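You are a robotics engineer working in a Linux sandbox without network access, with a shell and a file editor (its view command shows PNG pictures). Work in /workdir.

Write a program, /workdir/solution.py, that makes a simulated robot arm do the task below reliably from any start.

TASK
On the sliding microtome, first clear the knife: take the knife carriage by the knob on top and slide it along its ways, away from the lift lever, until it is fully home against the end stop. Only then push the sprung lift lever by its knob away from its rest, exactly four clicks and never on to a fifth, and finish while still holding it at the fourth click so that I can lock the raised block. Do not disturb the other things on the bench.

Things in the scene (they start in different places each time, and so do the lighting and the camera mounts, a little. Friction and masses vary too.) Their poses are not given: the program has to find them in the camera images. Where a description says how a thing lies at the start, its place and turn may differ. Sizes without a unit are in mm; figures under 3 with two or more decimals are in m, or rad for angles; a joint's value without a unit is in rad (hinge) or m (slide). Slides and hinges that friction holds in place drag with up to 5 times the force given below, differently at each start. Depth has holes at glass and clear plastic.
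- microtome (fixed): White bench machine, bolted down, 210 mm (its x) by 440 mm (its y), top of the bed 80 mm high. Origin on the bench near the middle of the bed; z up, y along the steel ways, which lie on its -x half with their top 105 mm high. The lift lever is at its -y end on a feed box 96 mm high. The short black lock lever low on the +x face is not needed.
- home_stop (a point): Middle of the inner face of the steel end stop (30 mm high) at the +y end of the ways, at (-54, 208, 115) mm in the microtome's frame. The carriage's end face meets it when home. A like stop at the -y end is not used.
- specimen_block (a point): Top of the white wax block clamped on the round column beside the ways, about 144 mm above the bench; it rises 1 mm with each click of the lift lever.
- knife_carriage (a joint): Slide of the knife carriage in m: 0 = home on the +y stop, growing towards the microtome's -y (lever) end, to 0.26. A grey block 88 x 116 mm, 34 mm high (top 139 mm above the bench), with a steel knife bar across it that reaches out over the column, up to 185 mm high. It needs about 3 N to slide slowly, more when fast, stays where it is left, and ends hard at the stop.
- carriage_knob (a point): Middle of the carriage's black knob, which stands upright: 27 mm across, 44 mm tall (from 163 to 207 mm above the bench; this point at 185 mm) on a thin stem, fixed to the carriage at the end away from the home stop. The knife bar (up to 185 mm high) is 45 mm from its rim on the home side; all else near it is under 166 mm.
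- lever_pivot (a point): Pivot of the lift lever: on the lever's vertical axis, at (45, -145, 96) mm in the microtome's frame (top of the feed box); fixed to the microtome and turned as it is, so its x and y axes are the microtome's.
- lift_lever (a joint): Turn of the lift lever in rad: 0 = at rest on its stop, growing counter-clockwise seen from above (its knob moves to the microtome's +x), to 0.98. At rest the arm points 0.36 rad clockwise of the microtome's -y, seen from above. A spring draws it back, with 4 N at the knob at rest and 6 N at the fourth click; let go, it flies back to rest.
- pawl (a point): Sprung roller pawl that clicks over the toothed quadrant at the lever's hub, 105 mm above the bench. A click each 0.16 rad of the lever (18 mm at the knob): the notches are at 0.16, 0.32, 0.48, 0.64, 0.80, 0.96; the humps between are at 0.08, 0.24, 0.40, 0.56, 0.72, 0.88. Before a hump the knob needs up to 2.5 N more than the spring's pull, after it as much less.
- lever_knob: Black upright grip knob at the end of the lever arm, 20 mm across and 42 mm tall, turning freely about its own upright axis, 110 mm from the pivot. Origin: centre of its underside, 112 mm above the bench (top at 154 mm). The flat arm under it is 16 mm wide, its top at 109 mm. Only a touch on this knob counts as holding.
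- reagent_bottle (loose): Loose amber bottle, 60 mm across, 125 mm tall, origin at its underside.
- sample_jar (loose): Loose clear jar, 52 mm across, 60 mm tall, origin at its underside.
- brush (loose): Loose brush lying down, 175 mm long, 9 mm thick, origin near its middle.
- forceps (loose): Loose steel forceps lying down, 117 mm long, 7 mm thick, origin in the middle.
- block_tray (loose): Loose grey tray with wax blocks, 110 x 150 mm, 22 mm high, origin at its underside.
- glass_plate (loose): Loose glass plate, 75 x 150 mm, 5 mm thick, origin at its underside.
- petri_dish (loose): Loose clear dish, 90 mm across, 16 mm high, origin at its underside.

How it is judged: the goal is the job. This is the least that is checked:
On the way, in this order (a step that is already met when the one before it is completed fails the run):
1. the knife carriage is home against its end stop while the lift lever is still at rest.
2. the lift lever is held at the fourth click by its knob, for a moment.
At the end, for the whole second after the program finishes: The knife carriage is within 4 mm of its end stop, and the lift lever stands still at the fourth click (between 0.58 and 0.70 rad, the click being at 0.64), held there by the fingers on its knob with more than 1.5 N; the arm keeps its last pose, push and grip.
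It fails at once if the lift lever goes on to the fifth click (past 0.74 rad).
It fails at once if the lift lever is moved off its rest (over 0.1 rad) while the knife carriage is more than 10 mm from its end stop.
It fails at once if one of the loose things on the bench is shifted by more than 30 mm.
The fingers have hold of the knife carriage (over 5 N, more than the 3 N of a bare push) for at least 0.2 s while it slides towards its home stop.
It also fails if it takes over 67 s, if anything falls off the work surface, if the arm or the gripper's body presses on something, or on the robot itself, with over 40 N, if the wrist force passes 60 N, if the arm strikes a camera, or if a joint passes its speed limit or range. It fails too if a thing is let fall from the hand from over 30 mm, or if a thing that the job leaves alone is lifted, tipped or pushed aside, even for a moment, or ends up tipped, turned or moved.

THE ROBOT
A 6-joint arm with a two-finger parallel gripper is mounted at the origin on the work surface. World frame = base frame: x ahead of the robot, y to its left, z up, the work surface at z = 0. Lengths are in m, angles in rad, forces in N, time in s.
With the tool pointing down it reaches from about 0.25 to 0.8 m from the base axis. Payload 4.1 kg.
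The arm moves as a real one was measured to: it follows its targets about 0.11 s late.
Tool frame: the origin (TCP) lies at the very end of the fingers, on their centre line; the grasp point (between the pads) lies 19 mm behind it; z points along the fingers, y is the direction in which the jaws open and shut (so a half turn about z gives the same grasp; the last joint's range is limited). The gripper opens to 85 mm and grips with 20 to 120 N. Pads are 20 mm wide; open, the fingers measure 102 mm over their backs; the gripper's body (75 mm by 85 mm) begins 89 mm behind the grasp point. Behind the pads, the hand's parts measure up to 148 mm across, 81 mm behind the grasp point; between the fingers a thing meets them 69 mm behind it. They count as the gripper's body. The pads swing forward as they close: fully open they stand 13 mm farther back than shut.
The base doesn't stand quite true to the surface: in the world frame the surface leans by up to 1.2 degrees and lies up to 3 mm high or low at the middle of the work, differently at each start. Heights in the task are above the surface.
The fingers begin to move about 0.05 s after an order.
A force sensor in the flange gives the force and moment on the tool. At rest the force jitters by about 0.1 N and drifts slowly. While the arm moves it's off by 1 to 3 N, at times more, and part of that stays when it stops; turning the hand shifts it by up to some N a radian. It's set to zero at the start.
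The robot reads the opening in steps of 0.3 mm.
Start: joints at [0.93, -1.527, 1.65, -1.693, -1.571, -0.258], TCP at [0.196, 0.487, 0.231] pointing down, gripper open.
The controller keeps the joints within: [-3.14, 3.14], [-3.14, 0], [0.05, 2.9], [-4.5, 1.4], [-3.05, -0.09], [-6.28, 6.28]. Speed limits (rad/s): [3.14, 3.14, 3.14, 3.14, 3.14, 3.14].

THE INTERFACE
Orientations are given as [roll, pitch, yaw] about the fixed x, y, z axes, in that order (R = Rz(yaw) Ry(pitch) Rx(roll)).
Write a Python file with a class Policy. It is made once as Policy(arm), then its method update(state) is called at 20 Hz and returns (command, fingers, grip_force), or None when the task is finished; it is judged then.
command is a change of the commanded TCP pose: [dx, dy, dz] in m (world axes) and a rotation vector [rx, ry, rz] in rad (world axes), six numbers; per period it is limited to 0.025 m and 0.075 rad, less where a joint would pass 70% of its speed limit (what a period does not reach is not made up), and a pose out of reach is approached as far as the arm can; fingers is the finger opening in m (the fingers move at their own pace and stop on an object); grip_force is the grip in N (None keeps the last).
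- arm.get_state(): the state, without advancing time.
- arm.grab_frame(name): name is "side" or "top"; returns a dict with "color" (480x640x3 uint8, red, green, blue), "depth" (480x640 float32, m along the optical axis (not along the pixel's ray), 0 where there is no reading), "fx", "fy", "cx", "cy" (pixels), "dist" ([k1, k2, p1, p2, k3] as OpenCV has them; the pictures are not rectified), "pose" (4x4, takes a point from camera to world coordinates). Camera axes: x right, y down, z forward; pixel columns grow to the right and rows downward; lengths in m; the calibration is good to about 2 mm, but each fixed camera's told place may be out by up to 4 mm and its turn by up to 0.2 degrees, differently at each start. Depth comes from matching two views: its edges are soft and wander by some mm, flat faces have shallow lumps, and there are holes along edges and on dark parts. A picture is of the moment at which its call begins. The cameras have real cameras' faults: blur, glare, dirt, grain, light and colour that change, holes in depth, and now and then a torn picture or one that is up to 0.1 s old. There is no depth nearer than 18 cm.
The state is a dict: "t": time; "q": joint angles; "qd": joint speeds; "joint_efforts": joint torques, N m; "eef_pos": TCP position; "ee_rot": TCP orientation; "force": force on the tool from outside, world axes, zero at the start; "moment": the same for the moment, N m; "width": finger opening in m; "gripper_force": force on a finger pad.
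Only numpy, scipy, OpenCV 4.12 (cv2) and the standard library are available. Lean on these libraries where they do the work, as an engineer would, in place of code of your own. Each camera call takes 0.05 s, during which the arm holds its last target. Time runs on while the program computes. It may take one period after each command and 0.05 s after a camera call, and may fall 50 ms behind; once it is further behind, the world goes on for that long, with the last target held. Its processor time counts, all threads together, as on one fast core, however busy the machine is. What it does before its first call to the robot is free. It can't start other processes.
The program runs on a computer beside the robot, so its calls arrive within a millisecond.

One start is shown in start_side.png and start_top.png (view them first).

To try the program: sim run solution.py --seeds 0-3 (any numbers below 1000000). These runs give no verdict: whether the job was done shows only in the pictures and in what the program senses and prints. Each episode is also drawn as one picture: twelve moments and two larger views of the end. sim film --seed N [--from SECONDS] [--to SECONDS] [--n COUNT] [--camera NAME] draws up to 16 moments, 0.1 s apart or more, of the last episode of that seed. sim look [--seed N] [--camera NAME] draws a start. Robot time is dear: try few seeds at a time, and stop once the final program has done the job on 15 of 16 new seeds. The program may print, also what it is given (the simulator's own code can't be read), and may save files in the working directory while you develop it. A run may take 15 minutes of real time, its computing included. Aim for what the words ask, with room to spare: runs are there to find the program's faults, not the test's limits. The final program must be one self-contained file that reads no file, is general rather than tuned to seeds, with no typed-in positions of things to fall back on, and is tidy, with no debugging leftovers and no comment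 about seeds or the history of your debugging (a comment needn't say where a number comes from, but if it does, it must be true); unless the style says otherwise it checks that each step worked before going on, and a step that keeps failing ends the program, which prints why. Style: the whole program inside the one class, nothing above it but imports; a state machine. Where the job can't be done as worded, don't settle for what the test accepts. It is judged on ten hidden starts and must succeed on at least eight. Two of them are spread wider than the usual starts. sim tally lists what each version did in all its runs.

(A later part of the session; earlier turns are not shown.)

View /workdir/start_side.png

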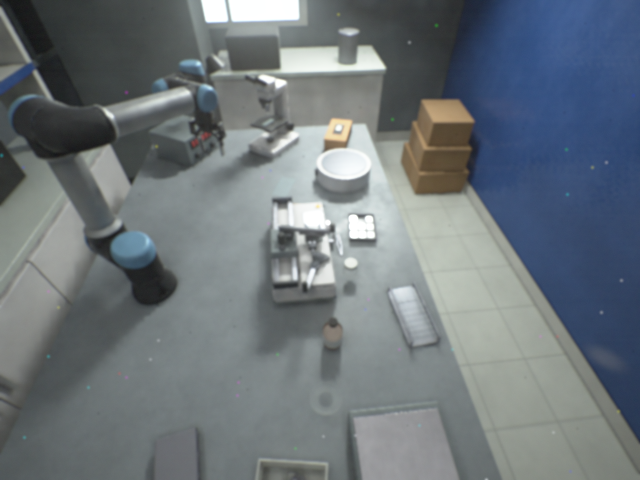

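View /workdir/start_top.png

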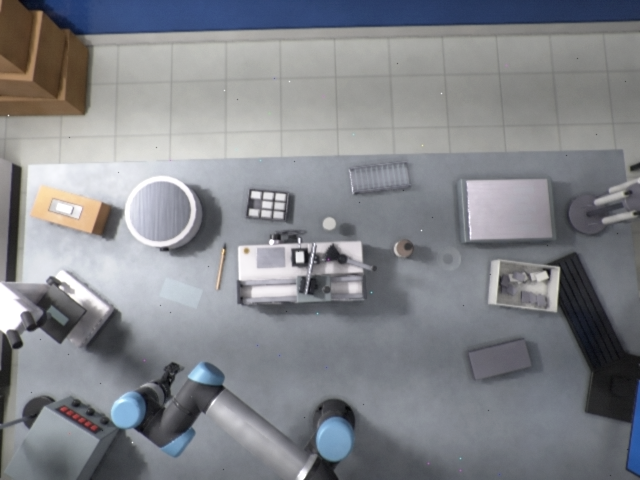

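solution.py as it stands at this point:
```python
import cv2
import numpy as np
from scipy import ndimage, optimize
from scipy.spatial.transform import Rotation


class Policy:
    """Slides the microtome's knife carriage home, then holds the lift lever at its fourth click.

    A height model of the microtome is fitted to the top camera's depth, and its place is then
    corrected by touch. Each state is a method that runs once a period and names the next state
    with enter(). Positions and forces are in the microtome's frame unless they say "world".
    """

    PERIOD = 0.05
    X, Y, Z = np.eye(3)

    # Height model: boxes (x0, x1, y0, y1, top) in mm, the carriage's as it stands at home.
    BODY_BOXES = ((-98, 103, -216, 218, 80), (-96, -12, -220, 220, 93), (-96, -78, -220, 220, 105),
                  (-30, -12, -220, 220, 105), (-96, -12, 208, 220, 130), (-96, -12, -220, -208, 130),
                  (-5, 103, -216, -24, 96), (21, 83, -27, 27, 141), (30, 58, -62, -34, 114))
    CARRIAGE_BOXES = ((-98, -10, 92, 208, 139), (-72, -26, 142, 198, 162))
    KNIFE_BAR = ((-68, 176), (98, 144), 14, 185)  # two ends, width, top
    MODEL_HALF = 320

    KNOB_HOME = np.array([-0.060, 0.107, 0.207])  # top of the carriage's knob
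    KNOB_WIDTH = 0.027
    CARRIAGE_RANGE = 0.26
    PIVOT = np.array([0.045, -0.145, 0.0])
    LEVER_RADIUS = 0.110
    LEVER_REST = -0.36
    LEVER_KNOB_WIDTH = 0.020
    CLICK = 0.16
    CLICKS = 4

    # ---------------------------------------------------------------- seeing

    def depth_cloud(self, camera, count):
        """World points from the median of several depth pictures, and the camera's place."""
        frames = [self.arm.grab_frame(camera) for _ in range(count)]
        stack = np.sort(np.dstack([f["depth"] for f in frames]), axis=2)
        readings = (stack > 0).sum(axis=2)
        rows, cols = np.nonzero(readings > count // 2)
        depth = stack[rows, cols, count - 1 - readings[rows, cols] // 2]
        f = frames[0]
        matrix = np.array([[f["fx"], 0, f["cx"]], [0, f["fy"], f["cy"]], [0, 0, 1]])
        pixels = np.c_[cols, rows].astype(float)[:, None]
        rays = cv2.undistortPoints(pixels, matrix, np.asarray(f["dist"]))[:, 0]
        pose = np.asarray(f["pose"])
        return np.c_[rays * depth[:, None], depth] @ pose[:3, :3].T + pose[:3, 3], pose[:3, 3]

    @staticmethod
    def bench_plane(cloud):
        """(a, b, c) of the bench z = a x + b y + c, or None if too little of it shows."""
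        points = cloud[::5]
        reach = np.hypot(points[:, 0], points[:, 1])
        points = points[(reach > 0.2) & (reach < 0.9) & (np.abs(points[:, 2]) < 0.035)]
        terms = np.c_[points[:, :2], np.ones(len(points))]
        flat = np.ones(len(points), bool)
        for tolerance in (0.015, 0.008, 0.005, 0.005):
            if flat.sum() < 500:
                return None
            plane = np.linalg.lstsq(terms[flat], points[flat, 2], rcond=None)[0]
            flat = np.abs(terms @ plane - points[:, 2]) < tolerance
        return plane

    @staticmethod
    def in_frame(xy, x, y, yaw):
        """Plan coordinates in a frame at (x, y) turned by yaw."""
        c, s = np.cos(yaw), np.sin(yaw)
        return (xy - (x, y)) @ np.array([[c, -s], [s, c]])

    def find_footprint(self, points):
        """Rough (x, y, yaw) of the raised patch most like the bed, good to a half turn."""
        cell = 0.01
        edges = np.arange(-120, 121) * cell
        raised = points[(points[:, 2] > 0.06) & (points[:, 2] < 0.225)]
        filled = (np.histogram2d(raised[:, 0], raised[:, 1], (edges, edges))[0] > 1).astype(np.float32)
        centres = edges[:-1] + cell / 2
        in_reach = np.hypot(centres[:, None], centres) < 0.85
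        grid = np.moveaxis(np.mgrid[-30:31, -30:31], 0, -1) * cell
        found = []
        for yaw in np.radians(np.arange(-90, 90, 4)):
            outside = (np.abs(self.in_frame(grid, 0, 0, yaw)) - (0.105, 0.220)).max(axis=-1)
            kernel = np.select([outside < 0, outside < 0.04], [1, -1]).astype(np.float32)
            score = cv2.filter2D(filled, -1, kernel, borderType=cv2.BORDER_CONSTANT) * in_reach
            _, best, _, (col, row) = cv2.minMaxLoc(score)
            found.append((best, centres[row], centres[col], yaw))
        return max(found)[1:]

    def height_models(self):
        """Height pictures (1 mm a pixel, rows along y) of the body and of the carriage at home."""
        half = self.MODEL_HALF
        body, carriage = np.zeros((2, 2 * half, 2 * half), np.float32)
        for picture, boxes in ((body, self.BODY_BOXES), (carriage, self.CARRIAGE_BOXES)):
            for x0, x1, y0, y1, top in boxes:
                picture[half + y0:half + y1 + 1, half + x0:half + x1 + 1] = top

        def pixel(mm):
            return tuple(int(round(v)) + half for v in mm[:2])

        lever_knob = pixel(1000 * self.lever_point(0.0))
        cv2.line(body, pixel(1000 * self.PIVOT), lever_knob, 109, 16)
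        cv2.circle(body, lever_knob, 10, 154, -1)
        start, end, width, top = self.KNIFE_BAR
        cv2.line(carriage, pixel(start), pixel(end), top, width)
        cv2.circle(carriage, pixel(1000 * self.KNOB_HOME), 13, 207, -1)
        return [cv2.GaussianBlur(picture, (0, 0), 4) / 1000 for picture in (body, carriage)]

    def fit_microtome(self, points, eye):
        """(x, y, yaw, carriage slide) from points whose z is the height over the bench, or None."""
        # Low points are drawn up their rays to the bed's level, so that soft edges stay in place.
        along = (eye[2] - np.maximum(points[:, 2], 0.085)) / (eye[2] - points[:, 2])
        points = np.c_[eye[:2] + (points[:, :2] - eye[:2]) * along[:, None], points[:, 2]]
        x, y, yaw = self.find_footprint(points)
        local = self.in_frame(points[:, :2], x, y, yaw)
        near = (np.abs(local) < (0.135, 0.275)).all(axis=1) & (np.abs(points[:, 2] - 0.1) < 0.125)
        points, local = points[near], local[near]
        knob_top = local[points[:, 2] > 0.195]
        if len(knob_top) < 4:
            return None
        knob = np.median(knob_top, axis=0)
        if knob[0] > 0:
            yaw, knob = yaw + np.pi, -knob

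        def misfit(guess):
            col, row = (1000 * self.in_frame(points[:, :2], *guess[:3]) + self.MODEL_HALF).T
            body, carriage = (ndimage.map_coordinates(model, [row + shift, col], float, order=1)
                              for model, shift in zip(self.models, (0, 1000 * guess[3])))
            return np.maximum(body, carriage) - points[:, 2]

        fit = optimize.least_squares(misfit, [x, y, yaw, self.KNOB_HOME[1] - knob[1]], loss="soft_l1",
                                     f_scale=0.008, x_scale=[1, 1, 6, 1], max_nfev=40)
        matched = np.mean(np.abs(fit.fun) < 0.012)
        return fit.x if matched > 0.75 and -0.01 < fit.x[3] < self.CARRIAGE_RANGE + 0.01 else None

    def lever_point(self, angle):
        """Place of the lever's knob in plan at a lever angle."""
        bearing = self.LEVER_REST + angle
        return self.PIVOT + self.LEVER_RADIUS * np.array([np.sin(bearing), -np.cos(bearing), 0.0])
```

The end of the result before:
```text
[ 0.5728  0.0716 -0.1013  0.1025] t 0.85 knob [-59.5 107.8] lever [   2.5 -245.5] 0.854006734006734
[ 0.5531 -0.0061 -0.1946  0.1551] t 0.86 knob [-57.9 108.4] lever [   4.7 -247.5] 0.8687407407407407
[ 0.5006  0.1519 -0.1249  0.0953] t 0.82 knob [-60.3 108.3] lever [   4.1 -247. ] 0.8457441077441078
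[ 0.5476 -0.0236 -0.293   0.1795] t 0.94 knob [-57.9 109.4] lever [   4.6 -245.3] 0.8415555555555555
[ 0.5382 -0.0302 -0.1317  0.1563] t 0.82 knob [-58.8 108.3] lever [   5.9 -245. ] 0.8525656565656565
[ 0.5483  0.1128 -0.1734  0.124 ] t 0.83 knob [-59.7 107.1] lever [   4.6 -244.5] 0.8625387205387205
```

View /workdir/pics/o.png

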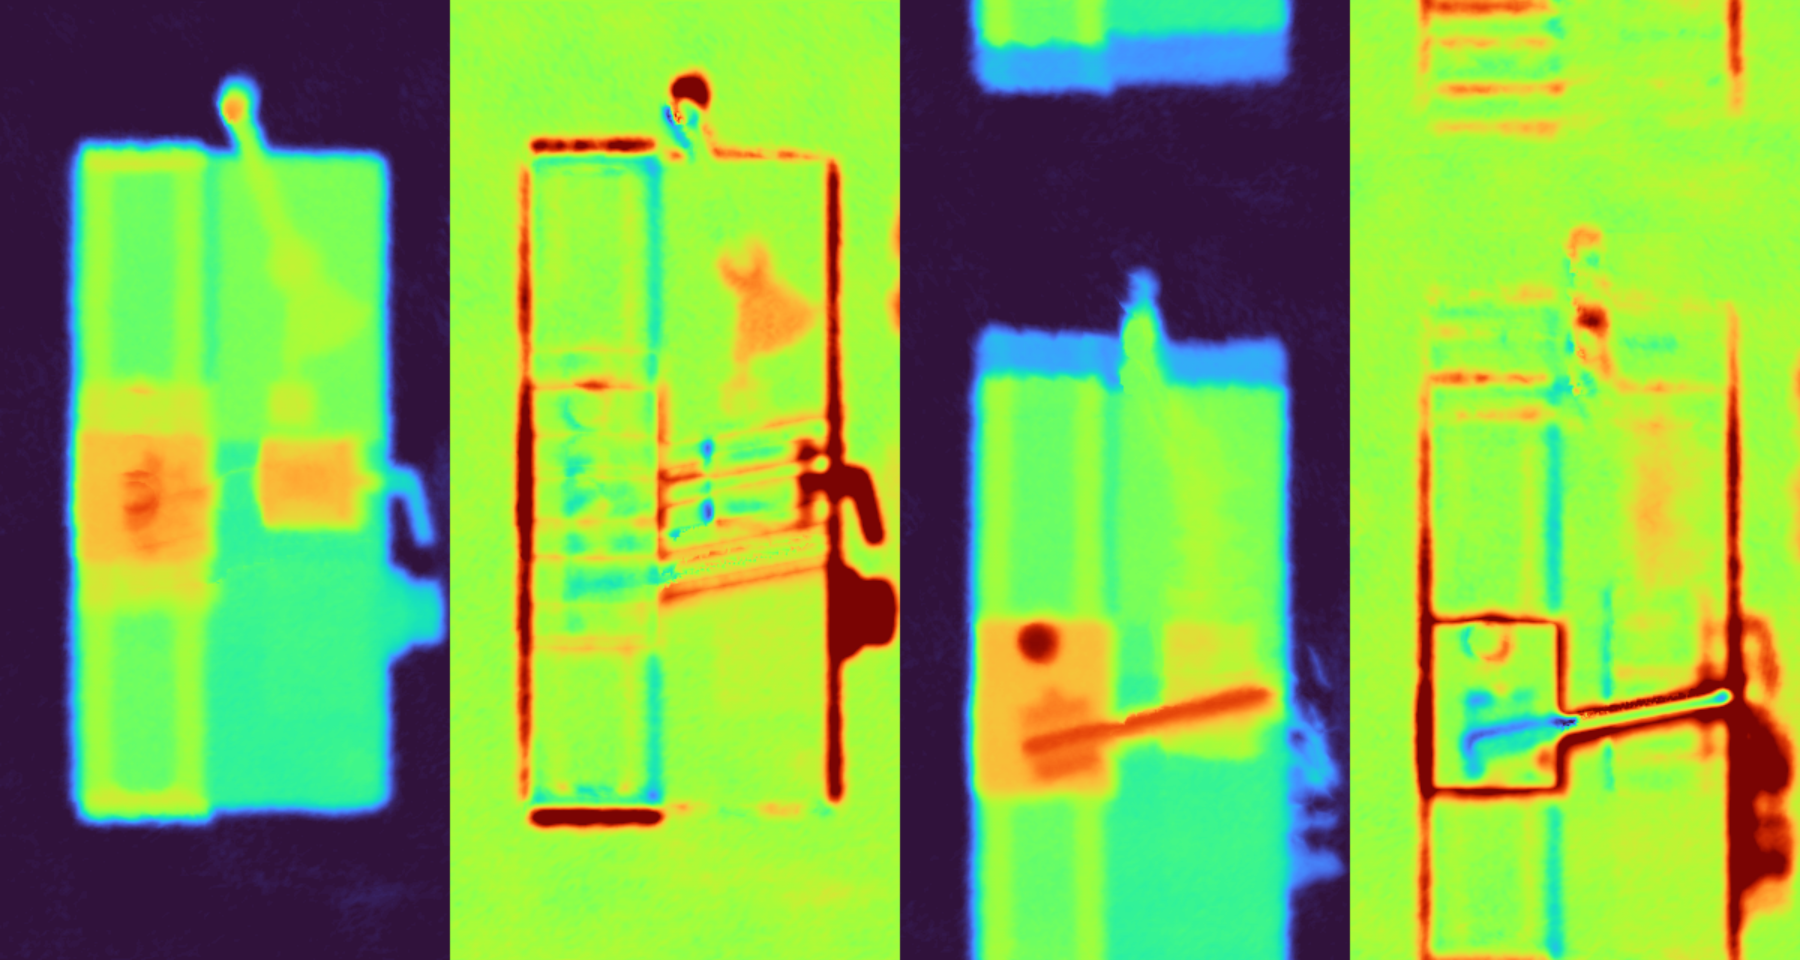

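```bash
cd /workdir; python3 - <<'E'
s=open('vision_part.py').read()
s=s.replace('''((-98, 103, -216, 218, 80), (-96, -12, -220, 220, 93), (-96, -78, -220, 220, 105),
                  (-30, -12, -220, 220, 105), (-96, -12, 208, 220, 130), (-96, -12, -220, -208, 130),
                  (-5, 103, -216, -24, 96), (21, 83, -27, 27, 141), (30, 58, -62, -34, 114))''',
'''((-100, 105, -217, 217, 80), (-93, -15, -220, 220, 93), (-93, -77, -220, 220, 105),
                  (-31, -15, -220, 220, 105), (-93, -15, 208, 222, 125), (-93, -15, -222, -208, 125),
                  (-2, 105, -217, -26, 96), (25, 83, -26, 26, 141), (33, 57, -60, -36, 114))''')
s=s.replace("(-72, -26, 142, 198, 162))","(-66, -28, 146, 196, 162))")
s=s.replace("((-68, 176), (98, 144), 14, 185)","((-62, 176), (94, 142), 10, 185)")
s=s.replace('''        return [cv2.GaussianBlur(picture, (0, 0), 4) / 1000 for picture in (body, carriage)]''',
'''        rise = np.maximum(carriage - 1000 * self.DECK, 0)
        # The camera's depth fattens and blurs every edge.
        return [cv2.GaussianBlur(cv2.dilate(picture, np.ones((5, 5))), (0, 0), 4) / 1000
                for picture in (body, rise)]''')
s=s.replace('"""Height pictures (1 mm a pixel, rows along y) of the body and of the carriage at home."""','"""Pictures (1 mm a pixel, rows along y) of the body\'s height and the carriage\'s over the deck."""')
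s=s.replace("    MODEL_HALF = 320\n","    MODEL_HALF = 320\n    DECK = 0.090  # rough level, in m, of the machine's top round the carriage\n")
s=s.replace("body, carriage = (ndimage","body, rise = (ndimage").replace("                              for model, shift","                          for model, shift")
s=s.replace("np.maximum(body, carriage) - points","np.maximum(body, np.minimum(body, self.DECK) + rise) - points")
s=s.replace("np.maximum(points[:, 2], 0.085)","np.maximum(points[:, 2], self.DECK)").replace("to the bed's level","to the deck")
open('vision_part.py','w').write(s)
E
python3 -W ignore v3.py
cat > motion_part.py <<'E'

    def lever_angle(self, point):
        """Lever angle at which its knob is nearest to a point."""
        x, y, _ = point - self.PIVOT
        return np.arctan2(x, -y) - self.LEVER_REST

    # ---------------------------------------------------------------- the machine

    def __init__(self, arm):
        self.arm = arm
        self.models = self.height_models()
        self.axes, self.origin = np.eye(3), np.zeros(3)  # the microtome's frame in the world
        self.zero_force = np.zeros(3)
        self.opening, self.grip = self.OPEN, 20.0
        self.failures = {}
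        self.sensed = arm.get_state()
        self.sent_pos = np.array(self.sensed["eef_pos"])
        self.sent_rot = Rotation.from_euler("xyz", self.sensed["ee_rot"])
        self.enter(self.look)

    def update(self, state):
        self.sensed = state
        self.step, self.turn = np.zeros(3), np.zeros(3)
        self.ticks += 1
        self.state()
        if self.state is None:
            return None
        step = self.axes @ self.step
        self.sent_pos = self.sent_pos + step
        self.sent_rot = Rotation.from_rotvec(self.turn) * self.sent_rot
        return np.r_[step, self.turn], self.opening, self.grip

    def enter(self, state):
        self.state = state
        self.ticks = self.streak = 0
        self.pace = 0.0

    def stop(self, why):
        print(why)
        self.enter(None)

    @property
    def pos(self):
        return (self.sensed["eef_pos"] - self.origin) @ self.axes

    @property
    def target(self):
        return (self.sent_pos - self.origin) @ self.axes

    @property
    def force(self):
        return (self.sensed["force"] - self.zero_force) @ self.axes

    def lasted(self, condition, seconds):
        self.streak = self.streak + 1 if condition else 0
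        return self.streak >= round(seconds / self.PERIOD)

    def tare(self):
        self.zero_force = np.array(self.sensed["force"])

    def move(self, goal, jaws, speed):
        """One period of a straight move, turning the jaws along an axis; True once settled there."""
        tools = (np.c_[np.cross(y, -self.Z), y, -self.Z] for y in (jaws, -jaws))
        turn = min(((Rotation.from_matrix(self.axes @ tool) * self.sent_rot.inv()).as_rotvec()
                    for tool in tools), key=np.linalg.norm)
        gap = goal - self.target
        left = max(np.linalg.norm(gap) / speed, np.linalg.norm(turn) / 1.2, 1e-9)
        self.pace = min(1.0, self.pace + self.PERIOD / 0.3, np.sqrt(2 * left / 0.3))
        share = min(1.0, self.pace * self.PERIOD / left)
        self.step, self.turn = gap * share, turn * share
        return self.lasted(share == 1.0 and np.linalg.norm(goal - self.pos) < 0.002, 0.2)

    OPEN = 0.056

    def look(self):
        cloud, eye = self.depth_cloud("top", 7)
        plane = self.bench_plane(cloud)
        side = self.bench_plane(self.depth_cloud("side", 3)[0])
        lean = Rotation.align_vectors([[-plane[0], -plane[1], 1]], [self.Z])[0].as_matrix()
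        level = plane[2] * self.Z
        x, y, yaw, slide = self.fit_microtome((cloud - level) @ lean, (eye - level) @ lean)
        self.axes = lean @ Rotation.from_euler("z", yaw).as_matrix()
        self.origin = level + lean @ (x, y, 0)
        self.origin[2] += (side - plane) @ (*self.origin[:2], 1) / 2
        self.knob = self.KNOB_HOME - slide * self.Y
        print('fit',x,y,yaw,slide,self.origin)
        self.gen = self.script()
        self.enter(self.run)

    def run(self):
        try: self.tag = next(self.gen)
        except StopIteration: self.enter(None); return
        if self.tag: print('%s %.2f'%(self.tag,self.sensed['t']),'p',(self.pos*1e3).round(1),'e',((self.target-self.pos)*1e3).round(1),'F',self.force.round(1),'w %.1f %.1f g %.1f'%(self.opening*1e3,self.sensed['width']*1e3,self.sensed['gripper_force']))

    def go(self,g,j,v):
        self.pace=0;self.streak=0
        while not self.move(g,j,v): yield
        yield

    def script(self):
        np.set_printoptions(suppress=True)
        X,Y,Z=self.X,self.Y,self.Z
        yield from self.go(self.target+.04*Z,X,.2)
        yield from self.go(self.knob+.04*Z,X,.3)
        yield from self.go(self.knob-.030*Z,X,.08)
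        self.tare()
        for i in range(70):
            f=self.force[0]
            if abs(f)<4: self.opening=max(self.opening-.0008,.015)
            self.step=X*np.clip(f*.0004,-.01,.01)*.05
            yield 'cx'
        self.knob[0]=self.pos[0]
        for i in range(24):
            if i in (0,16): self.step=X*.0005
            if i==8: self.step=-X*.001
            yield 'kx'
        self.opening=self.OPEN
        for i in range(10): yield 'op'
        yield from self.go(self.knob+.0*Z,X,.1)
        yield from self.go(self.knob+.0*Z,Y,.1)
        yield from self.go(self.knob-.030*Z,Y,.08)
        self.tare()
        for i in range(70):
            f=self.force[1]
            if abs(f)<4: self.opening=max(self.opening-.0008,.015)
            if i>60: self.grip=60;self.opening=0
            self.step=Y*np.clip(f*.0004,-.01,.01)*.05
            yield 'cy' if i>20 else None
        for i in range(300):
            f=self.force
            if f[1]<-28: break
            v=min(np.clip((self.KNOB_HOME[1]-.012-self.target[1])*2,.006,.04),.004*(i+1))
            self.step=(Y*v+f*(1,0,1)*.0002)*.05
            yield 'sl' if i%3==0 or self.pos[1]>.102 else None
        for i in range(8): yield 'st'
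E
cat vision_part.py motion_part.py > exp.py; sim run exp.py --seeds 0
```

```text
[ 0.5732  0.0725 -0.1017  0.0997] t 0.73 knob [-59.8 104.2] lever [   2.3 -246.4] 0.8307272727272728
[ 0.5533 -0.0062 -0.1971  0.1556] t 0.77 knob [-58.  108.9] lever [   5.2 -247.4] 0.840942760942761
[ 0.5009  0.1534 -0.1264  0.0933] t 0.85 knob [-60.4 104.7] lever [   4.4 -248.5] 0.8205185185185185
[ 0.5481 -0.0233 -0.2958  0.1796] t 0.84 knob [-58.1 108.9] lever [   4.8 -245.7] 0.8377104377104377
[ 0.5385 -0.03   -0.1338  0.157 ] t 0.91 knob [-59.  108.7] lever [   6.1 -245.2] 0.8323973063973064
[ 0.5489  0.1137 -0.1758  0.123 ] t 0.87 knob [-60.1 105. ] lever [   4.8 -245.5] 0.8230774410774411
seed 0: ran (27.07 s, 0.27 s of it while the program computed)
  peaks (forces smoothed over 0.04 s; joint_speed as a share of its limit): {'wrist_N': 32.12, 'joint_speed': 0.38}
  printed:
    fit 0.5481290200542407 -0.02337030561613846 -0.2955510808744729 0.17945262407726387 [ 0.54812897 -0.02336783  0.00095778]
    cx 5.52 p [-60.  -72.4 177. ] e [ 0. -0. -0.] F [0. 0. 0.] w 55.2 56.0 g 0.0
    cx 5.57 p [-60.  -72.4 177. ] e [ 0. -0. -0.] F [ 0.1  0.  -0.1] w 54.4 56.0 g 0.0
    cx 5.62 p [-60.  -72.4 177. ] e [ 0. -0. -0.] F [-0.   0.2  0.2] w 53.6 55.3 g 0.0
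    cx 5.67 p [-60.  -72.4 177. ] e [ 0. -0. -0.] F [0.1 0.2 0.2] w 52.8 54.5 g 0.0
    cx 5.72 p [-60.  -72.4 177. ] e [-0. -0. -0.] F [ 0.   0.4 -0.4] w 52.0 53.7 g 0.0
    cx 5.77 p [-60.  -72.4 177. ] e [-0. -0. -0.] F [ 0.1  0.2 -0.3] w 51.2 52.9 g 0.0
    cx 5.82 p [-60.  -72.4 177. ] e [ 0. -0. -0.] F [ 0.3  0.5 -0.1] w 50.4 51.9 g 0.0
    cx 5.87 p [-60.  -72.5 177. ] e [ 0. -0. -0.] F [0.1 0.3 0.1] w 49.6 51.1 g 0.0
    cx 5.92 p [-60.  -72.5 177. ] e [ 0. -0. -0.] F [ 0.3  0.3 -0.2] w 48.8 50.4 g 0.0
    cx 5.97 p [-60.  -72.5 177. ] e [ 0. -0. -0.] F [ 0.1 -0.   0. ] w 48.0 49.6 g 0.0
    cx 6.02 p [-60.  -72.5 177. ] e [ 0. -0. -0.] F [ 0.   0.4 -0.2] w 47.2 48.8 g 0.0
    cx 6.07 p [-60.  -72.5 177. ] e [ 0.  0. -0.] F [0.2 0.3 0.1] w 46.4 48.1 g 0.0
    cx 6.12 p [-60.  -72.5 177. ] e [ 0.  0. -0.] F [ 0.1  0.2 -0.3] w 45.6 47.3 g 0.0
    cx 6.17 p [-60.  -72.5 177. ] e [-0.  0. -0.] F [-0.2  0.3 -0. ] w 44.8 46.5 g 0.0
    cx 6.22 p [-60.  -72.4 177. ] e [-0. -0. -0.] F [ 0.   0.2 -0.2] w 44.0 45.7 g 0.0
    cx 6.27 p [-60.  -72.4 177. ] e [-0. -0.  0.] F [ 0.3 -0.  -0.2] w 43.2 44.7 g 0.0
    cx 6.32 p [-60.  -72.4 177. ] e [ 0. -0. -0.] F [ 0.3  0.2 -0.3] w 42.4 43.9 g 0.0
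    cx 6.37 p [-60.  -72.4 177. ] e [ 0. -0. -0.] F [ 0.1  0.2 -0.2] w 41.6 43.2 g 0.0
    cx 6.42 p [-60.  -72.4 177. ] e [ 0. -0.  0.] F [ 0.2  0.4 -0.4] w 40.8 42.4 g 0.0
    cx 6.47 p [-60.  -72.4 177. ] e [ 0. -0. -0.] F [ 0.   0.3 -0. ] w 40.0 41.6 g 0.0
    cx 6.52 p [-60.  -72.4 177. ] e [ 0. -0.  0.] F [ 0.2  0.3 -0.2] w 39.2 40.9 g 0.0
    cx 6.57 p [-60.  -72.5 177. ] e [ 0. -0. -0.] F [ 0.2  0.1 -0.4] w 38.4 40.1 g 0.0
    cx 6.62 p [-60.  -72.5 177. ] e [ 0. -0.  0.] F [ 0.1  0.6 -0.1] w 37.6 39.3 g 0.0
    cx 6.67 p [-60.  -72.5 177. ] e [ 0.  0. -0.] F [ 0.2  0.1 -0.3] w 36.8 38.6 g 0.0
    cx 6.72 p [-59.9 -72.5 177. ] e [ 0.  0. -0.] F [-0.1  0.1 -0.2] w 36.0 37.5 g 0.0
    cx 6.77 p [-59.9 -72.5 177. ] e [-0.  0.  0.] F [ 0.2  0.2 -0.1] w 35.2 36.8 g 0.0
    cx 6.82 p [-59.9 -72.5 177. ] e [ 0. -0.  0.] F [ 0.2  0.5 -0.3] w 34.4 36.0 g 0.0
    cx 6.87 p [-59.9 -72.5 177. ] e [ 0.  0. -0.] F [-0.   0.4 -0.3] w 33.6 35.2 g 0.0
    cx 6.92 p [-59.9 -72.5 177. ] e [ 0.  0. -0.] F [ 0.   0.2 -0.2] w 32.8 34.4 g 0.0
    cx 6.97 p [-59.9 -72.4 177. ] e [-0. -0. -0.] F [-0.1  0.2 -0.2] w 32.0 33.7 g 0.0
    cx 7.02 p [-59.9 -72.5 177. ] e [-0. -0. -0.] F [-0.   0.4 -0.2] w 31.2 32.9 g 0.0
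    cx 7.07 p [-59.9 -72.5 177. ] e [-0.  0. -0.] F [ 0.1  0.4 -0.1] w 30.4 32.1 g 0.0
    cx 7.12 p [-59.9 -72.5 177. ] e [0. 0. 0.] F [ 0.1  0.3 -0.2] w 29.6 31.1 g 0.0
    cx 7.17 p [-60.  -72.5 177. ] e [0.1 0.  0. ] F [-1.2  0.5  1.2] w 28.8 30.3 g 0.7
    cx 7.22 p [-60.2 -72.5 177. ] e [ 0.2  0.  -0. ] F [-4.7  0.7  3.7] w 28.8 29.6 g 2.4
    cx 7.27 p [-60.4 -72.5 177.1] e [ 0.3  0.  -0.1] F [-8.   0.6  6.2] w 28.8 29.0 g 4.0
    cx 7.32 p [-60.4 -72.5 177.1] e [ 0.2  0.  -0.1] F [-6.7  0.2  5.3] w 28.8 28.8 g 3.6
    cx 7.37 p [-60.5 -72.5 177.1] e [ 0.1  0.  -0.1] F [-5.9  0.3  4.6] w 28.8 28.8 g 3.2
    cx 7.42 p [-60.6 -72.5 177.1] e [ 0.1  0.  -0.1] F [-4.9 -0.   3.7] w 28.8 28.8 g 2.6
    cx 7.47 p [-60.6 -72.5 177.1] e [ 0.   0.1 -0.1] F [-3.4 -0.3  3.2] w 28.0 28.8 g 2.2
    cx 7.52 p [-60.7 -72.5 177.1] e [ 0.   0.1 -0.1] F [-2.6 -0.1  2.7] w 27.2 28.8 g 1.7
    cx 7.57 p [-60.9 -72.5 177.1] e [ 0.2  0.1 -0.1] F [-5.8  0.1  5.8] w 27.2 28.0 g 3.3
    cx 7.62 p [-61.1 -72.5 177.2] e [ 0.3  0.1 -0.2] F [-8.7  0.3  8.2] w 27.2 27.2 g 4.7
    cx 7.67 p [-61.2 -72.5 177.2] e [ 0.2  0.1 -0.2] F [-7.4  0.4  6.7] w 27.2 27.2 g 4.2
    cx 7.72 p [-61.2 -72.5 177.2] e [ 0.1  0.1 -0.2] F [-6.1  0.5  6.2] w 27.2 27.2 g 3.6
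    cx 7.77 p [-61.3 -72.5 177.2] e [ 0.1  0.1 -0.2] F [-5.   0.4  5.3] w 27.2 27.2 g 3.1
    cx 7.82 p [-61.4 -72.5 177.2] e [ 0.   0.1 -0.2] F [-3.7  0.6  3.5] w 26.4 27.2 g 2.4
    cx 7.87 p [-61.4 -72.5 177.1] e [ 0.   0.  -0.1] F [-2.5  0.4  2.6] w 25.6 27.2 g 1.8
    cx 7.92 p [-61.6 -72.5 177.2] e [ 0.1  0.1 -0.2] F [-3.8  0.9  4.6] w 24.8 26.5 g 7.0
    cx 7.97 p [-61.6 -72.5 177.2] e [ 0.   0.1 -0.2] F [-3.7  0.3  5.5] w 24.0 26.0 g 15.4
    cx 8.02 p [-61.6 -72.5 177.3] e [-0.   0.1 -0.3] F [-3.   0.3  6. ] w 23.2 25.7 g 19.8
    cx 8.07 p [-61.6 -72.5 177.3] e [-0.1  0.1 -0.3] F [-2.4  0.5  5.4] w 22.4 25.7 g 19.8
    cx 8.12 p [-61.6 -72.5 177.3] e [-0.1  0.1 -0.3] F [-1.8  0.6  5. ] w 21.6 25.7 g 19.7
    cx 8.17 p [-61.7 -72.5 177.3] e [-0.1  0.1 -0.3] F [-1.2  0.5  4.6] w 20.8 25.7 g 19.7
    cx 8.22 p [-61.7 -72.5 177.3] e [-0.1  0.1 -0.3] F [-0.7  0.4  4.5] w 20.0 25.7 g 19.7
    cx 8.27 p [-61.7 -72.5 177.3] e [-0.1  0.1 -0.3] F [-0.5  0.7  4.3] w 19.2 25.7 g 19.7
    cx 8.32 p [-61.7 -72.5 177.3] e [-0.1  0.1 -0.3] F [-0.2  0.7  4.2] w 18.4 25.7 g 19.7
    cx 8.37 p [-61.7 -72.5 177.3] e [-0.1  0.1 -0.3] F [-0.   0.4  4. ] w 17.6 25.7 g 19.7
    cx 8.42 p [-61.7 -72.5 177.3] e [-0.1  0.1 -0.3] F [0.1 0.6 4.1] w 16.8 25.7 g 19.7
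    cx 8.47 p [-61.7 -72.5 177.3] e [-0.1  0.1 -0.3] F [-0.1  0.4  4.2] w 16.0 25.7 g 19.7
    cx 8.52 p [-61.7 -72.5 177.3] e [-0.1  0.1 -0.3] F [-0.1  0.4  3.9] w 15.2 25.7 g 19.7
    cx 8.57 p [-61.7 -72.5 177.3] e [-0.1  0.1 -0.3] F [0.1 0.6 4.2] w 15.0 25.7 g 19.7
    cx 8.62 p [-61.7 -72.5 177.3] e [-0.1  0.1 -0.3] F [-0.   0.2  4.2] w 15.0 25.7 g 19.7
    cx 8.67 p [-61.7 -72.5 177.3] e [-0.1  0.1 -0.3] F [0.1 0.3 4.1] w 15.0 25.7 g 19.7
    cx 8.72 p [-61.7 -72.5 177.3] e [-0.1  0.1 -0.3] F [0.1 0.4 4.2] w 15.0 25.7 g 19.7
    cx 8.77 p [-61.7 -72.5 177.3] e [-0.1  0.1 -0.3] F [0.  0.5 4. ] w 15.0 25.7 g 19.7
    cx 8.82 p [-61.7 -72.5 177.3] e [-0.1  0.1 -0.3] F [-0.2  0.5  3.9] w 15.0 25.7 g 19.7
    cx 8.87 p [-61.7 -72.5 177.3] e [-0.1  0.1 -0.3] F [-0.   0.5  4. ] w 15.0 25.7 g 19.7
    cx 8.92 p [-61.7 -72.5 177.3] e [-0.1  0.1 -0.3] F [-0.   0.4  4.1] w 15.0 25.7 g 19.7
    cx 8.97 p [-61.7 -72.5 177.3] e [-0.1  0.1 -0.3] F [-0.   0.4  4.2] w 15.0 25.7 g 19.7
    kx 9.02 p [-61.7 -72.5 177.3] e [-0.1  0.1 -0.3] F [0.1 0.5 4.2] w 15.0 25.7 g 19.7
    kx 9.07 p [-61.7 -72.5 177.3] e [ 0.4  0.  -0.3] F [-0.3  0.2  4.1] w 15.0 25.7 g 19.7
    kx 9.12 p [-61.6 -72.5 177.3] e [ 0.3  0.  -0.3] F [-2.8  0.3  6. ] w 15.0 25.7 g 19.9
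    kx 9.17 p [-61.6 -72.5 177.3] e [ 0.2  0.  -0.3] F [-4.4  0.7  7.2] w 15.0 25.7 g 19.9
    kx 9.22 p [-61.6 -72.5 177.3] e [ 0.2  0.  -0.3] F [-4.9  0.5  7.6] w 15.0 25.7 g 20.0
    kx 9.27 p [-61.6 -72.5 177.3] e [ 0.2  0.  -0.3] F [-4.9  0.9  7.7] w 15.0 25.7 g 20.0
    kx 9.32 p [-61.5 -72.5 177.3] e [ 0.2  0.  -0.3] F [-5.2  0.7  7.4] w 15.0 25.7 g 20.0
    kx 9.37 p [-61.5 -72.5 177.3] e [ 0.2  0.  -0.3] F [-4.9  0.7  7.4] w 15.0 25.7 g 20.0
    kx 9.42 p [-61.5 -72.5 177.3] e [ 0.2  0.  -0.3] F [-5.2  0.8  7.4] w 15.0 25.7 g 20.0
    kx 9.47 p [-61.6 -72.5 177.3] e [-0.8  0.  -0.3] F [-4.2  0.7  7.3] w 15.0 25.7 g 19.9
    kx 9.52 p [-61.7 -72.5 177.3] e [-0.6  0.1 -0.3] F [0.6 0.3 3.3] w 15.0 25.7 g 19.6
    kx 9.57 p [-61.8 -72.5 177.3] e [-0.5  0.1 -0.3] F [3.5 0.2 1.7] w 15.0 25.7 g 19.5
    kx 9.62 p [-61.8 -72.5 177.3] e [-0.5  0.1 -0.3] F [4.6 0.1 1.1] w 15.0 25.7 g 19.6
    kx 9.67 p [-61.9 -72.5 177.3] e [-0.5  0.1 -0.3] F [ 4.6 -0.1  1. ] w 15.0 25.7 g 19.6
    kx 9.72 p [-61.9 -72.5 177.3] e [-0.5  0.1 -0.3] F [4.9 0.  1. ] w 15.0 25.7 g 19.6
    kx 9.77 p [-61.9 -72.5 177.3] e [-0.5  0.1 -0.3] F [4.8 0.  1.2] w 15.0 25.7 g 19.6
    kx 9.82 p [-61.9 -72.5 177.3] e [-0.5  0.1 -0.3] F [5.1 0.2 1. ] w 15.0 25.7 g 19.6
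    kx 9.87 p [-61.9 -72.5 177.3] e [ 0.   0.1 -0.3] F [ 4.5 -0.1  1. ] w 15.0 25.7 g 19.6
    kx 9.92 p [-61.8 -72.5 177.3] e [-0.   0.  -0.3] F [2.1 0.1 3.4] w 15.0 25.7 g 19.7
    kx 9.97 p [-61.7 -72.5 177.3] e [-0.1  0.  -0.3] F [ 0.4 -0.2  4.1] w 15.0 25.7 g 19.8
    kx 10.02 p [-61.7 -72.5 177.3] e [-0.1 -0.  -0.3] F [-0.3 -0.2  4.8] w 15.0 25.7 g 19.8
    kx 10.07 p [-61.7 -72.5 177.3] e [-0.1 -0.  -0.3] F [-0.2 -0.1  4.9] w 15.0 25.7 g 19.8
    kx 10.12 p [-61.7 -72.5 177.3] e [-0.1 -0.  -0.3] F [-0.   0.   4.8] w 15.0 25.7 g 19.8
    kx 10.17 p [-61.7 -72.5 177.3] e [-0.1 -0.  -0.3] F [-0.6  0.1  4.8] w 15.0 25.7 g 19.8
    op 10.22 p [-61.7 -72.5 177.3] e [-0.1 -0.  -0.3] F [-0.3 -0.   4.7] w 56.0 25.7 g 19.8
    op 10.27 p [-61.7 -72.5 177.3] e [-0.1 -0.  -0.3] F [-0.4  0.3  4.5] w 56.0 25.7 g 19.8
    op 10.32 p [-61.8 -72.4 177.1] e [-0.  -0.  -0.1] F [ 0.5 -0.1  0.2] w 56.0 31.6 g 0.0
    op 10.37 p [-61.8 -72.4 177. ] e [ 0. -0. -0.] F [ 0.2 -0.   0.5] w 56.0 39.1 g 0.0
    op 10.42 p [-61.8 -72.4 177. ] e [ 0. -0. -0.] F [ 0.3 -0.   0.6] w 56.0 46.5 g 0.0
    op 10.47 p [-61.8 -72.5 177. ] e [-0. -0. -0.] F [0.6 0.4 0.6] w 56.0 54.0 g 0.0
    op 10.52 p [-61.8 -72.5 177. ] e [-0. -0. -0.] F [0.4 0.3 0.2] w 56.0 56.0 g 0.0
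    op 10.57 p [-61.8 -72.5 177. ] e [-0. -0. -0.] F [ 0.3 -0.1  0.2] w 56.0 56.0 g 0.0
    op 10.62 p [-61.8 -72.5 177. ] e [0. 0. 0.] F [0.3 0.2 0.5] w 56.0 56.0 g 0.0
    op 10.67 p [-61.8 -72.5 177. ] e [-0. -0. -0.] F [0.5 0.3 0.4] w 56.0 56.0 g 0.0
    cy 15.12 p [-61.7 -72.5 177. ] e [-0. -0. -0.] F [ 0.1 -0.2 -0.1] w 38.4 40.1 g 0.0
    cy 15.17 p [-61.7 -72.5 177. ] e [-0. -0. -0.] F [-0.1 -0.2  0.1] w 37.6 39.3 g 0.0
    cy 15.22 p [-61.7 -72.5 177. ] e [-0. -0. -0.] F [ 0.1 -0.2 -0.1] w 36.8 38.6 g 0.0
    cy 15.27 p [-61.7 -72.5 177. ] e [-0. -0. -0.] F [ 0.2 -0.3  0.1] w 36.0 37.5 g 0.0
    cy 15.32 p [-61.7 -72.5 177. ] e [-0. -0. -0.] F [ 0.3 -0.3  0.2] w 35.2 36.8 g 0.0
    cy 15.37 p [-61.7 -72.5 177. ] e [-0. -0. -0.] F [-0.1 -0.1 -0.2] w 34.4 36.0 g 0.0
    cy 15.42 p [-61.7 -72.5 177. ] e [-0.  0. -0.] F [-0.3 -0.4 -0. ] w 33.6 35.2 g 0.0
    cy 15.47 p [-61.7 -72.5 177. ] e [-0. -0. -0.] F [ 0.2 -0.3 -0.1] w 32.8 34.4 g 0.0
    cy 15.52 p [-61.7 -72.5 177. ] e [-0. -0. -0.] F [-0.  -0.6  0.1] w 32.0 33.7 g 0.0
    cy 15.57 p [-61.7 -72.5 177. ] e [-0. -0. -0.] F [ 0.2 -0.2 -0.1] w 31.2 32.9 g 0.0
    cy 15.62 p [-61.7 -72.5 177. ] e [-0. -0. -0.] F [ 0.3 -0.4  0.2] w 30.4 32.1 g 0.0
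    cy 15.67 p [-61.7 -72.6 177. ] e [-0. -0. -0.] F [ 0.2 -0.3 -0.2] w 29.6 31.1 g 0.0
    cy 15.72 p [-61.7 -72.7 177. ] e [-0.   0.1 -0. ] F [ 0.3 -1.5  0.8] w 28.8 30.3 g 0.8
    cy 15.77 p [-61.7 -73.  177.1] e [-0.   0.4 -0.1] F [-0.1 -3.9  1.3] w 28.0 29.6 g 1.9
    cy 15.82 p [-61.7 -73.1 177.1] e [-0.   0.4 -0.1] F [-0.7 -4.4  2. ] w 28.0 28.8 g 2.1
    cy 15.87 p [-61.7 -73.1 177.2] e [-0.   0.4 -0.2] F [-1.4 -4.3  2.8] w 28.0 28.0 g 2.1
    cy 15.92 p [-61.7 -73.2 177.2] e [-0.   0.3 -0.2] F [-1.2 -4.   2.4] w 27.2 28.0 g 1.9
    cy 15.97 p [-61.7 -73.2 177.2] e [-0.   0.3 -0.2] F [-1.  -3.2  2.3] w 26.4 28.0 g 1.7
    cy 16.02 p [-61.6 -73.3 177.2] e [-0.1  0.3 -0.2] F [-1.6 -4.   3.1] w 25.6 27.2 g 2.0
    cy 16.07 p [-61.6 -73.4 177.3] e [-0.1  0.3 -0.3] F [-1.8 -3.6  4. ] w 24.8 26.5 g 7.0
    cy 16.12 p [-61.6 -73.4 177.3] e [-0.1  0.3 -0.3] F [-2.6 -2.7  5.4] w 24.0 26.0 g 15.3
    cy 16.17 p [-61.6 -73.4 177.4] e [-0.1  0.2 -0.4] F [-2.8 -2.3  6.1] w 23.2 25.7 g 19.8
    cy 16.22 p [-61.6 -73.5 177.4] e [-0.1  0.2 -0.4] F [-2.9 -1.9  6.3] w 22.4 25.7 g 19.8
    cy 16.27 p [-61.6 -73.5 177.4] e [-0.1  0.2 -0.4] F [-2.7 -1.8  6.3] w 21.6 25.7 g 19.9
    cy 16.32 p [-61.6 -73.5 177.4] e [-0.1  0.2 -0.4] F [-3.1 -1.2  6.2] w 20.8 25.7 g 19.9
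    cy 16.37 p [-61.6 -73.5 177.4] e [-0.1  0.1 -0.4] F [-2.8 -1.1  6.4] w 20.0 25.7 g 19.9
    cy 16.42 p [-61.6 -73.5 177.4] e [-0.1  0.1 -0.4] F [-2.7 -1.1  6.2] w 19.2 25.7 g 19.9
    cy 16.47 p [-61.6 -73.5 177.4] e [-0.1  0.1 -0.4] F [-3.  -0.8  6.2] w 18.4 25.7 g 19.9
    cy 16.52 p [-61.6 -73.5 177.4] e [-0.1  0.1 -0.4] F [-2.9 -0.4  6.4] w 17.6 25.7 g 19.9
    cy 16.57 p [-61.6 -73.5 177.4] e [-0.1  0.1 -0.4] F [-2.6 -0.1  6.2] w 16.8 25.7 g 19.9
    cy 16.62 p [-61.6 -73.5 177.4] e [-0.1  0.1 -0.4] F [-2.7 -0.3  6.4] w 16.0 25.7 g 19.9
    cy 16.67 p [-61.6 -73.5 177.4] e [-0.1  0.1 -0.4] F [-2.7 -0.2  6.2] w 15.2 25.7 g 19.9
    cy 16.72 p [-61.6 -73.5 177.4] e [-0.1  0.1 -0.4] F [-2.8  0.1  6.4] w 15.0 25.7 g 19.9
    cy 16.77 p [-61.6 -73.5 177.4] e [-0.1  0.1 -0.4] F [-2.8 -0.3  6.1] w 15.0 25.7 g 19.9
    cy 16.82 p [-61.6 -73.5 177.4] e [-0.1  0.1 -0.4] F [-2.6 -0.   6. ] w 15.0 25.7 g 19.9
    cy 16.87 p [-61.6 -73.5 177.4] e [-0.1  0.1 -0.4] F [-2.7  0.   6. ] w 15.0 25.7 g 19.9
    cy 16.92 p [-61.6 -73.5 177.4] e [-0.1  0.1 -0.4] F [-2.8 -0.1  6.3] w 15.0 25.7 g 19.9
    cy 16.97 p [-61.6 -73.5 177.4] e [-0.1  0.1 -0.4] F [-2.8 -0.2  6.1] w 15.0 25.7 g 19.9
    cy 17.02 p [-61.6 -73.5 177.4] e [-0.1  0.1 -0.4] F [-2.6  0.1  6.1] w 15.0 25.7 g 19.9
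    cy 17.07 p [-61.6 -73.5 177.4] e [-0.1  0.1 -0.4] F [-2.7 -0.2  6.1] w 15.0 25.7 g 19.9
    cy 17.12 p [-61.6 -73.5 177.4] e [-0.1  0.1 -0.4] F [-2.6 -0.   6.2] w 0.0 25.7 g 19.9
    cy 17.17 p [-61.6 -73.5 177.7] e [-0.1  0.1 -0.7] F [-5.4 -0.  10.8] w 0.0 22.9 g 63.0
    cy 17.22 p [-61.6 -73.5 177.7] e [-0.1  0.1 -0.7] F [-5.6  0.  11.9] w 0.0 22.9 g 63.2
    cy 17.27 p [-61.6 -73.5 177.7] e [-0.1  0.1 -0.7] F [-5.6  0.1 11.6] w 0.0 22.9 g 63.2
    cy 17.32 p [-61.6 -73.5 177.7] e [-0.1  0.1 -0.7] F [-5.3 -0.1 11.7] w 0.0 22.9 g 63.2
    cy 17.37 p [-61.6 -73.5 177.7] e [-0.1  0.1 -0.7] F [-5.7 -0.  11.8] w 0.0 22.9 g 63.2
    cy 17.42 p [-61.6 -73.5 177.7] e [-0.1  0.1 -0.7] F [-5.6 -0.1 11.6] w 0.0 22.9 g 63.2
    cy 17.47 p [-61.6 -73.5 177.7] e [-0.1  0.1 -0.7] F [-5.4 -0.3 11.9] w 0.0 22.9 g 63.2
    cy 17.52 p [-61.6 -73.5 177.7] e [-0.1  0.1 -0.7] F [-5.7 -0.  11.9] w 0.0 22.9 g 63.2
    sl 17.57 p [-61.6 -73.5 177.7] e [-0.1  0.1 -0.7] F [-5.6  0.1 11.4] w 0.0 22.9 g 63.2
    sl 17.72 p [-61.6 -73.4 177.7] e [-0.2  1.1 -0.4] F [-3.8 -2.4  7.7] w 0.0 22.9 g 62.8
    sl 17.87 p [-61.7 -72.  177.8] e [-0.2  2.7 -0.3] F [-0.1 -5.2  3.1] w 0.0 22.9 g 62.4
    sl 18.02 p [-61.7 -68.5 177.8] e [-0.2  4.  -0.2] F [ 1.5 -5.6  1.7] w 0.0 22.9 g 62.2
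    sl 18.17 p [-61.7 -63.2 177.8] e [-0.1  4.8 -0.2] F [ 1.4 -5.6  0.2] w 0.0 22.9 g 62.1
    sl 18.32 p [-61.7 -57.3 177.8] e [-0.1  4.8 -0.2] F [ 1.2 -6.7  0.9] w 0.0 22.9 g 62.1
    sl 18.47 p [-61.7 -51.3 177.8] e [-0.1  4.8 -0.1] F [ 1.1 -5.8  0.9] w 0.0 22.9 g 62.1
    sl 18.62 p [-61.7 -45.3 177.8] e [-0.1  4.8 -0.1] F [-0.5 -5.7  0.1] w 0.0 22.9 g 62.1
    sl 18.77 p [-61.7 -39.3 177.8] e [-0.1  4.8 -0.1] F [ 0.3 -5.5  0.2] w 0.0 22.9 g 62.1
    sl 18.92 p [-61.8 -33.3 177.8] e [-0.   4.8 -0.1] F [ 1.  -5.8  0.5] w 0.0 22.9 g 62.0
    sl 19.07 p [-61.8 -27.3 177.8] e [-0.   4.8 -0. ] F [-0.1 -6.3  0.3] w 0.0 22.9 g 62.1
    sl 19.22 p [-61.8 -21.3 177.8] e [-0.   4.8 -0. ] F [-0.2 -4.9  0.7] w 0.0 22.9 g 62.0
    sl 19.37 p [-61.8 -15.3 177.8] e [-0.   4.8 -0. ] F [-0.6 -6.7 -1. ] w 0.0 22.9 g 62.0
    sl 19.52 p [-61.8  -9.3 177.8] e [-0.   4.8 -0. ] F [ 0.3 -5.4  0.7] w 0.0 22.9 g 62.0
    sl 19.67 p [-61.8  -3.3 177.8] e [0.  4.8 0. ] F [-0.8 -5.3  0.2] w 0.0 22.9 g 62.0
    sl 19.82 p [-61.8   2.7 177.7] e [0.  4.8 0. ] F [-0.4 -6.5  0.1] w 0.0 22.9 g 62.0
    sl 19.97 p [-61.8   8.7 177.7] e [0.  4.8 0. ] F [-0.3 -5.9  0.4] w 0.0 22.9 g 62.0
    sl 20.12 p [-61.8  14.7 177.7] e [0.  4.8 0. ] F [-0.6 -5.6 -0.1] w 0.0 22.9 g 62.0
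    sl 20.27 p [-61.9  20.7 177.7] e [0.  4.8 0. ] F [-0.1 -6.1 -0.5] w 0.0 22.9 g 62.0
    sl 20.42 p [-61.9  26.7 177.7] e [0.  4.8 0. ] F [ 0.3 -5.7 -0.2] w 0.0 22.9 g 62.0
    sl 20.57 p [-61.9  32.7 177.7] e [0.  4.8 0. ] F [-0.5 -5.5 -0.1] w 0.0 22.9 g 62.0
    sl 20.72 p [-61.9  38.7 177.7] e [0.1 4.8 0. ] F [-0.3 -5.3 -0. ] w 0.0 22.9 g 62.0
    sl 20.87 p [-61.9  44.7 177.7] e [0.  4.8 0.1] F [-0.7 -6.  -0.1] w 0.0 22.9 g 62.0
    sl 21.02 p [-61.9  50.7 177.7] e [0.  4.8 0.1] F [-0.7 -5.4  0.2] w 0.0 22.9 g 62.0
    sl 21.17 p [-61.9  56.7 177.7] e [0.  4.8 0.1] F [-0.5 -5.5  0.4] w 0.0 22.9 g 62.0
    sl 21.32 p [-62.   62.7 177.7] e [0.  4.8 0.1] F [-1.5 -4.8 -0.7] w 0.0 22.9 g 62.0
    sl 21.47 p [-62.   68.7 177.7] e [0.  4.8 0.1] F [-0.8 -6.  -1.1] w 0.0 22.9 g 62.0
    sl 21.62 p [-62.   74.7 177.6] e [0.  4.5 0.1] F [-0.5 -5.6 -0.4] w 0.0 22.9 g 62.0
    sl 21.77 p [-62.   80.  177.6] e [0.  3.6 0.1] F [-0.1 -4.4  0.5] w 0.0 22.9 g 62.0
    sl 21.92 p [-62.   83.9 177.6] e [0.  2.7 0.1] F [-0.6 -5.6  0.9] w 0.0 22.9 g 62.0
    sl 22.07 p [-62.   86.7 177.6] e [0.  2.2 0.1] F [ 0.  -5.3  0.3] w 0.0 22.9 g 62.0
    sl 22.22 p [-62.   88.8 177.6] e [0.  1.7 0.1] F [-0.2 -5.1 -0.5] w 0.0 22.9 g 62.0
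    sl 22.37 p [-62.   90.3 177.6] e [0.  1.4 0.1] F [-0.5 -4.3  0. ] w 0.0 22.9 g 62.0
    sl 22.52 p [-62.   91.5 177.6] e [0.  1.2 0.1] F [-0.3 -4.5 -0.1] w 0.0 22.9 g 62.0
    sl 22.67 p [-62.   92.4 177.6] e [0.  1.2 0.1] F [-0.1 -5.8 -0.5] w 0.0 22.9 g 62.0
    sl 22.82 p [-62.   93.3 177.6] e [0.  1.2 0.1] F [ 0.  -4.4 -0.5] w 0.0 22.9 g 62.0
    sl 22.97 p [-62.   94.2 177.6] e [0.  1.2 0.1] F [-0.2 -5.7  0.1] w 0.0 22.9 g 62.0
    sl 23.12 p [-62.   95.1 177.6] e [0.  1.2 0.1] F [ 0.  -5.8  0.2] w 0.0 22.9 g 62.0
    sl 23.27 p [-62.   96.  177.6] e [0.  1.2 0.1] F [-0.6 -5.3 -0.3] w 0.0 22.9 g 62.0
    sl 23.42 p [-62.1  96.9 177.6] e [0.  1.2 0.1] F [-0.4 -5.1 -0.1] w 0.0 22.9 g 62.0
    sl 23.57 p [-62.1  97.8 177.6] e [0.  1.2 0.1] F [ 0.3 -5.4 -0.3] w 0.0 22.9 g 62.0
    sl 23.72 p [-62.1  98.7 177.6] e [0.  1.2 0.1] F [-0.3 -5.9  0.1] w 0.0 22.9 g 62.0
    sl 23.87 p [-62.1  99.6 177.6] e [0.  1.2 0.1] F [-0.3 -5.6 -0.3] w 0.0 22.9 g 62.0
    sl 24.02 p [-62.1 100.5 177.6] e [0.  1.2 0. ] F [-0.2 -5.3 -0.9] w 0.0 22.9 g 62.0
    sl 24.17 p [-62.1 101.4 177.6] e [0.  1.2 0. ] F [ 0.2 -5.3 -0.1] w 0.0 22.9 g 62.0
    sl 24.32 p [-62.1 102.3 177.6] e [0.  1.2 0. ] F [ 0.1 -5.7  0.3] w 0.0 22.9 g 62.1
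    sl 24.37 p [-62.1 102.6 177.6] e [0.  1.2 0. ] F [ 0.4 -5.6  0.6] w 0.0 22.9 g 62.1
    sl 24.42 p [-62.1 102.9 177.6] e [0.  1.2 0. ] F [ 0.1 -5.9  0.8] w 0.0 22.9 g 62.1
    sl 24.47 p [-62.1 103.2 177.6] e [0.  1.2 0.1] F [-0.3 -5.9  0.5] w 0.0 22.9 g 62.1
    sl 24.52 p [-62.1 103.5 177.6] e [0.  1.2 0.1] F [-0.6 -5.6  0.5] w 0.0 22.9 g 62.1
    sl 24.57 p [-62.1 103.8 177.6] e [0.  1.2 0.1] F [-0.4 -4.9  0.4] w 0.0 22.9 g 62.1
    sl 24.62 p [-62.1 104.1 177.6] e [0.  1.2 0.1] F [-0.4 -4.7  0.2] w 0.0 22.9 g 62.1
    sl 24.67 p [-62.1 104.4 177.6] e [0.  1.2 0.1] F [-0.8 -5.   0.2] w 0.0 22.9 g 62.1
    sl 24.72 p [-62.1 104.7 177.6] e [0.  1.2 0.1] F [-1.  -5.4 -0. ] w 0.0 22.9 g 62.1
    sl 24.77 p [-62.1 105.  177.6] e [0.  1.2 0.1] F [-1.  -5.3 -0.1] w 0.0 22.9 g 62.0
    sl 24.82 p [-62.1 105.3 177.6] e [-0.   1.2  0.1] F [-0.8 -5.1 -0.2] w 0.0 22.9 g 62.0
    sl 24.87 p [-62.1 105.4 177.6] e [-0.   1.3  0.1] F [-1.  -8.2  0.5] w 0.0 22.9 g 62.1
    sl 24.92 p [-62.1 105.5 177.6] e [-0.   1.6  0.1] F [ -1.5 -10.4   1.2] w 0.0 22.9 g 62.2
    sl 24.97 p [-62.1 105.6 177.6] e [-0.   1.8  0.1] F [ -1.8 -12.4   1.8] w 0.0 22.9 g 62.2
    sl 25.02 p [-62.1 105.7 177.6] e [-0.1  2.   0.1] F [ -1.9 -14.5   2.1] w 0.0 22.9 g 62.3
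    sl 25.07 p [-62.1 105.7 177.6] e [-0.1  2.2  0.1] F [ -2.  -16.7   2.1] w 0.0 22.9 g 62.3
    sl 25.12 p [-62.1 105.8 177.6] e [-0.1  2.5  0.1] F [ -2.2 -19.2   2.3] w 0.0 22.9 g 62.3
    sl 25.17 p [-62.1 105.9 177.6] e [-0.1  2.7  0.1] F [ -2.4 -20.8   2.1] w 0.0 22.9 g 62.4
    sl 25.22 p [-62.1 106.  177.6] e [-0.1  2.9  0.2] F [ -2.6 -23.1   2.6] w 0.0 22.9 g 62.4
    sl 25.27 p [-62.1 106.1 177.6] e [-0.2  3.1  0.2] F [ -2.6 -25.4   2.3] w 0.0 22.9 g 62.5
    sl 25.32 p [-62.1 106.1 177.6] e [-0.2  3.4  0.2] F [ -2.9 -27.1   2.7] w 0.0 22.9 g 62.5
    st 25.37 p [-62.1 106.2 177.6] e [-0.2  3.6  0.2] F [ -3.  -29.2   2.8] w 0.0 22.9 g 62.6
    st 25.42 p [-62.1 106.3 177.7] e [-0.2  3.5  0.2] F [ -2.6 -30.9   3. ] w 0.0 22.9 g 62.7
    st 25.47 p [-62.1 106.3 177.7] e [-0.2  3.5  0.2] F [ -2.8 -31.9   3. ] w 0.0 22.9 g 62.7
    st 25.52 p [-62.1 106.3 177.7] e [-0.2  3.5  0.2] F [ -3. -32.   3.] w 0.0 22.9 g 62.7
    st 25.57 p [-62.1 106.3 177.7] e [-0.2  3.5  0.2] F [ -2.8 -32.5   2.8] w 0.0 22.9 g 62.7
    st 25.62 p [-62.1 106.3 177.7] e [-0.2  3.5  0.2] F [ -2.8 -32.4   3. ] w 0.0 22.9 g 62.7
    st 25.67 p [-62.1 106.3 177.7] e [-0.2  3.5  0.2] F [ -2.8 -32.4   3.2] w 0.0 22.9 g 62.7
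    st 25.72 p [-62.1 106.3 177.7] e [-0.2  3.5  0.2] F [ -3.3 -32.2   3.1] w 0.0 22.9 g 62.7
seed 0 drawn, picture: /workdir/pics/film_7_0.png
1 run
```

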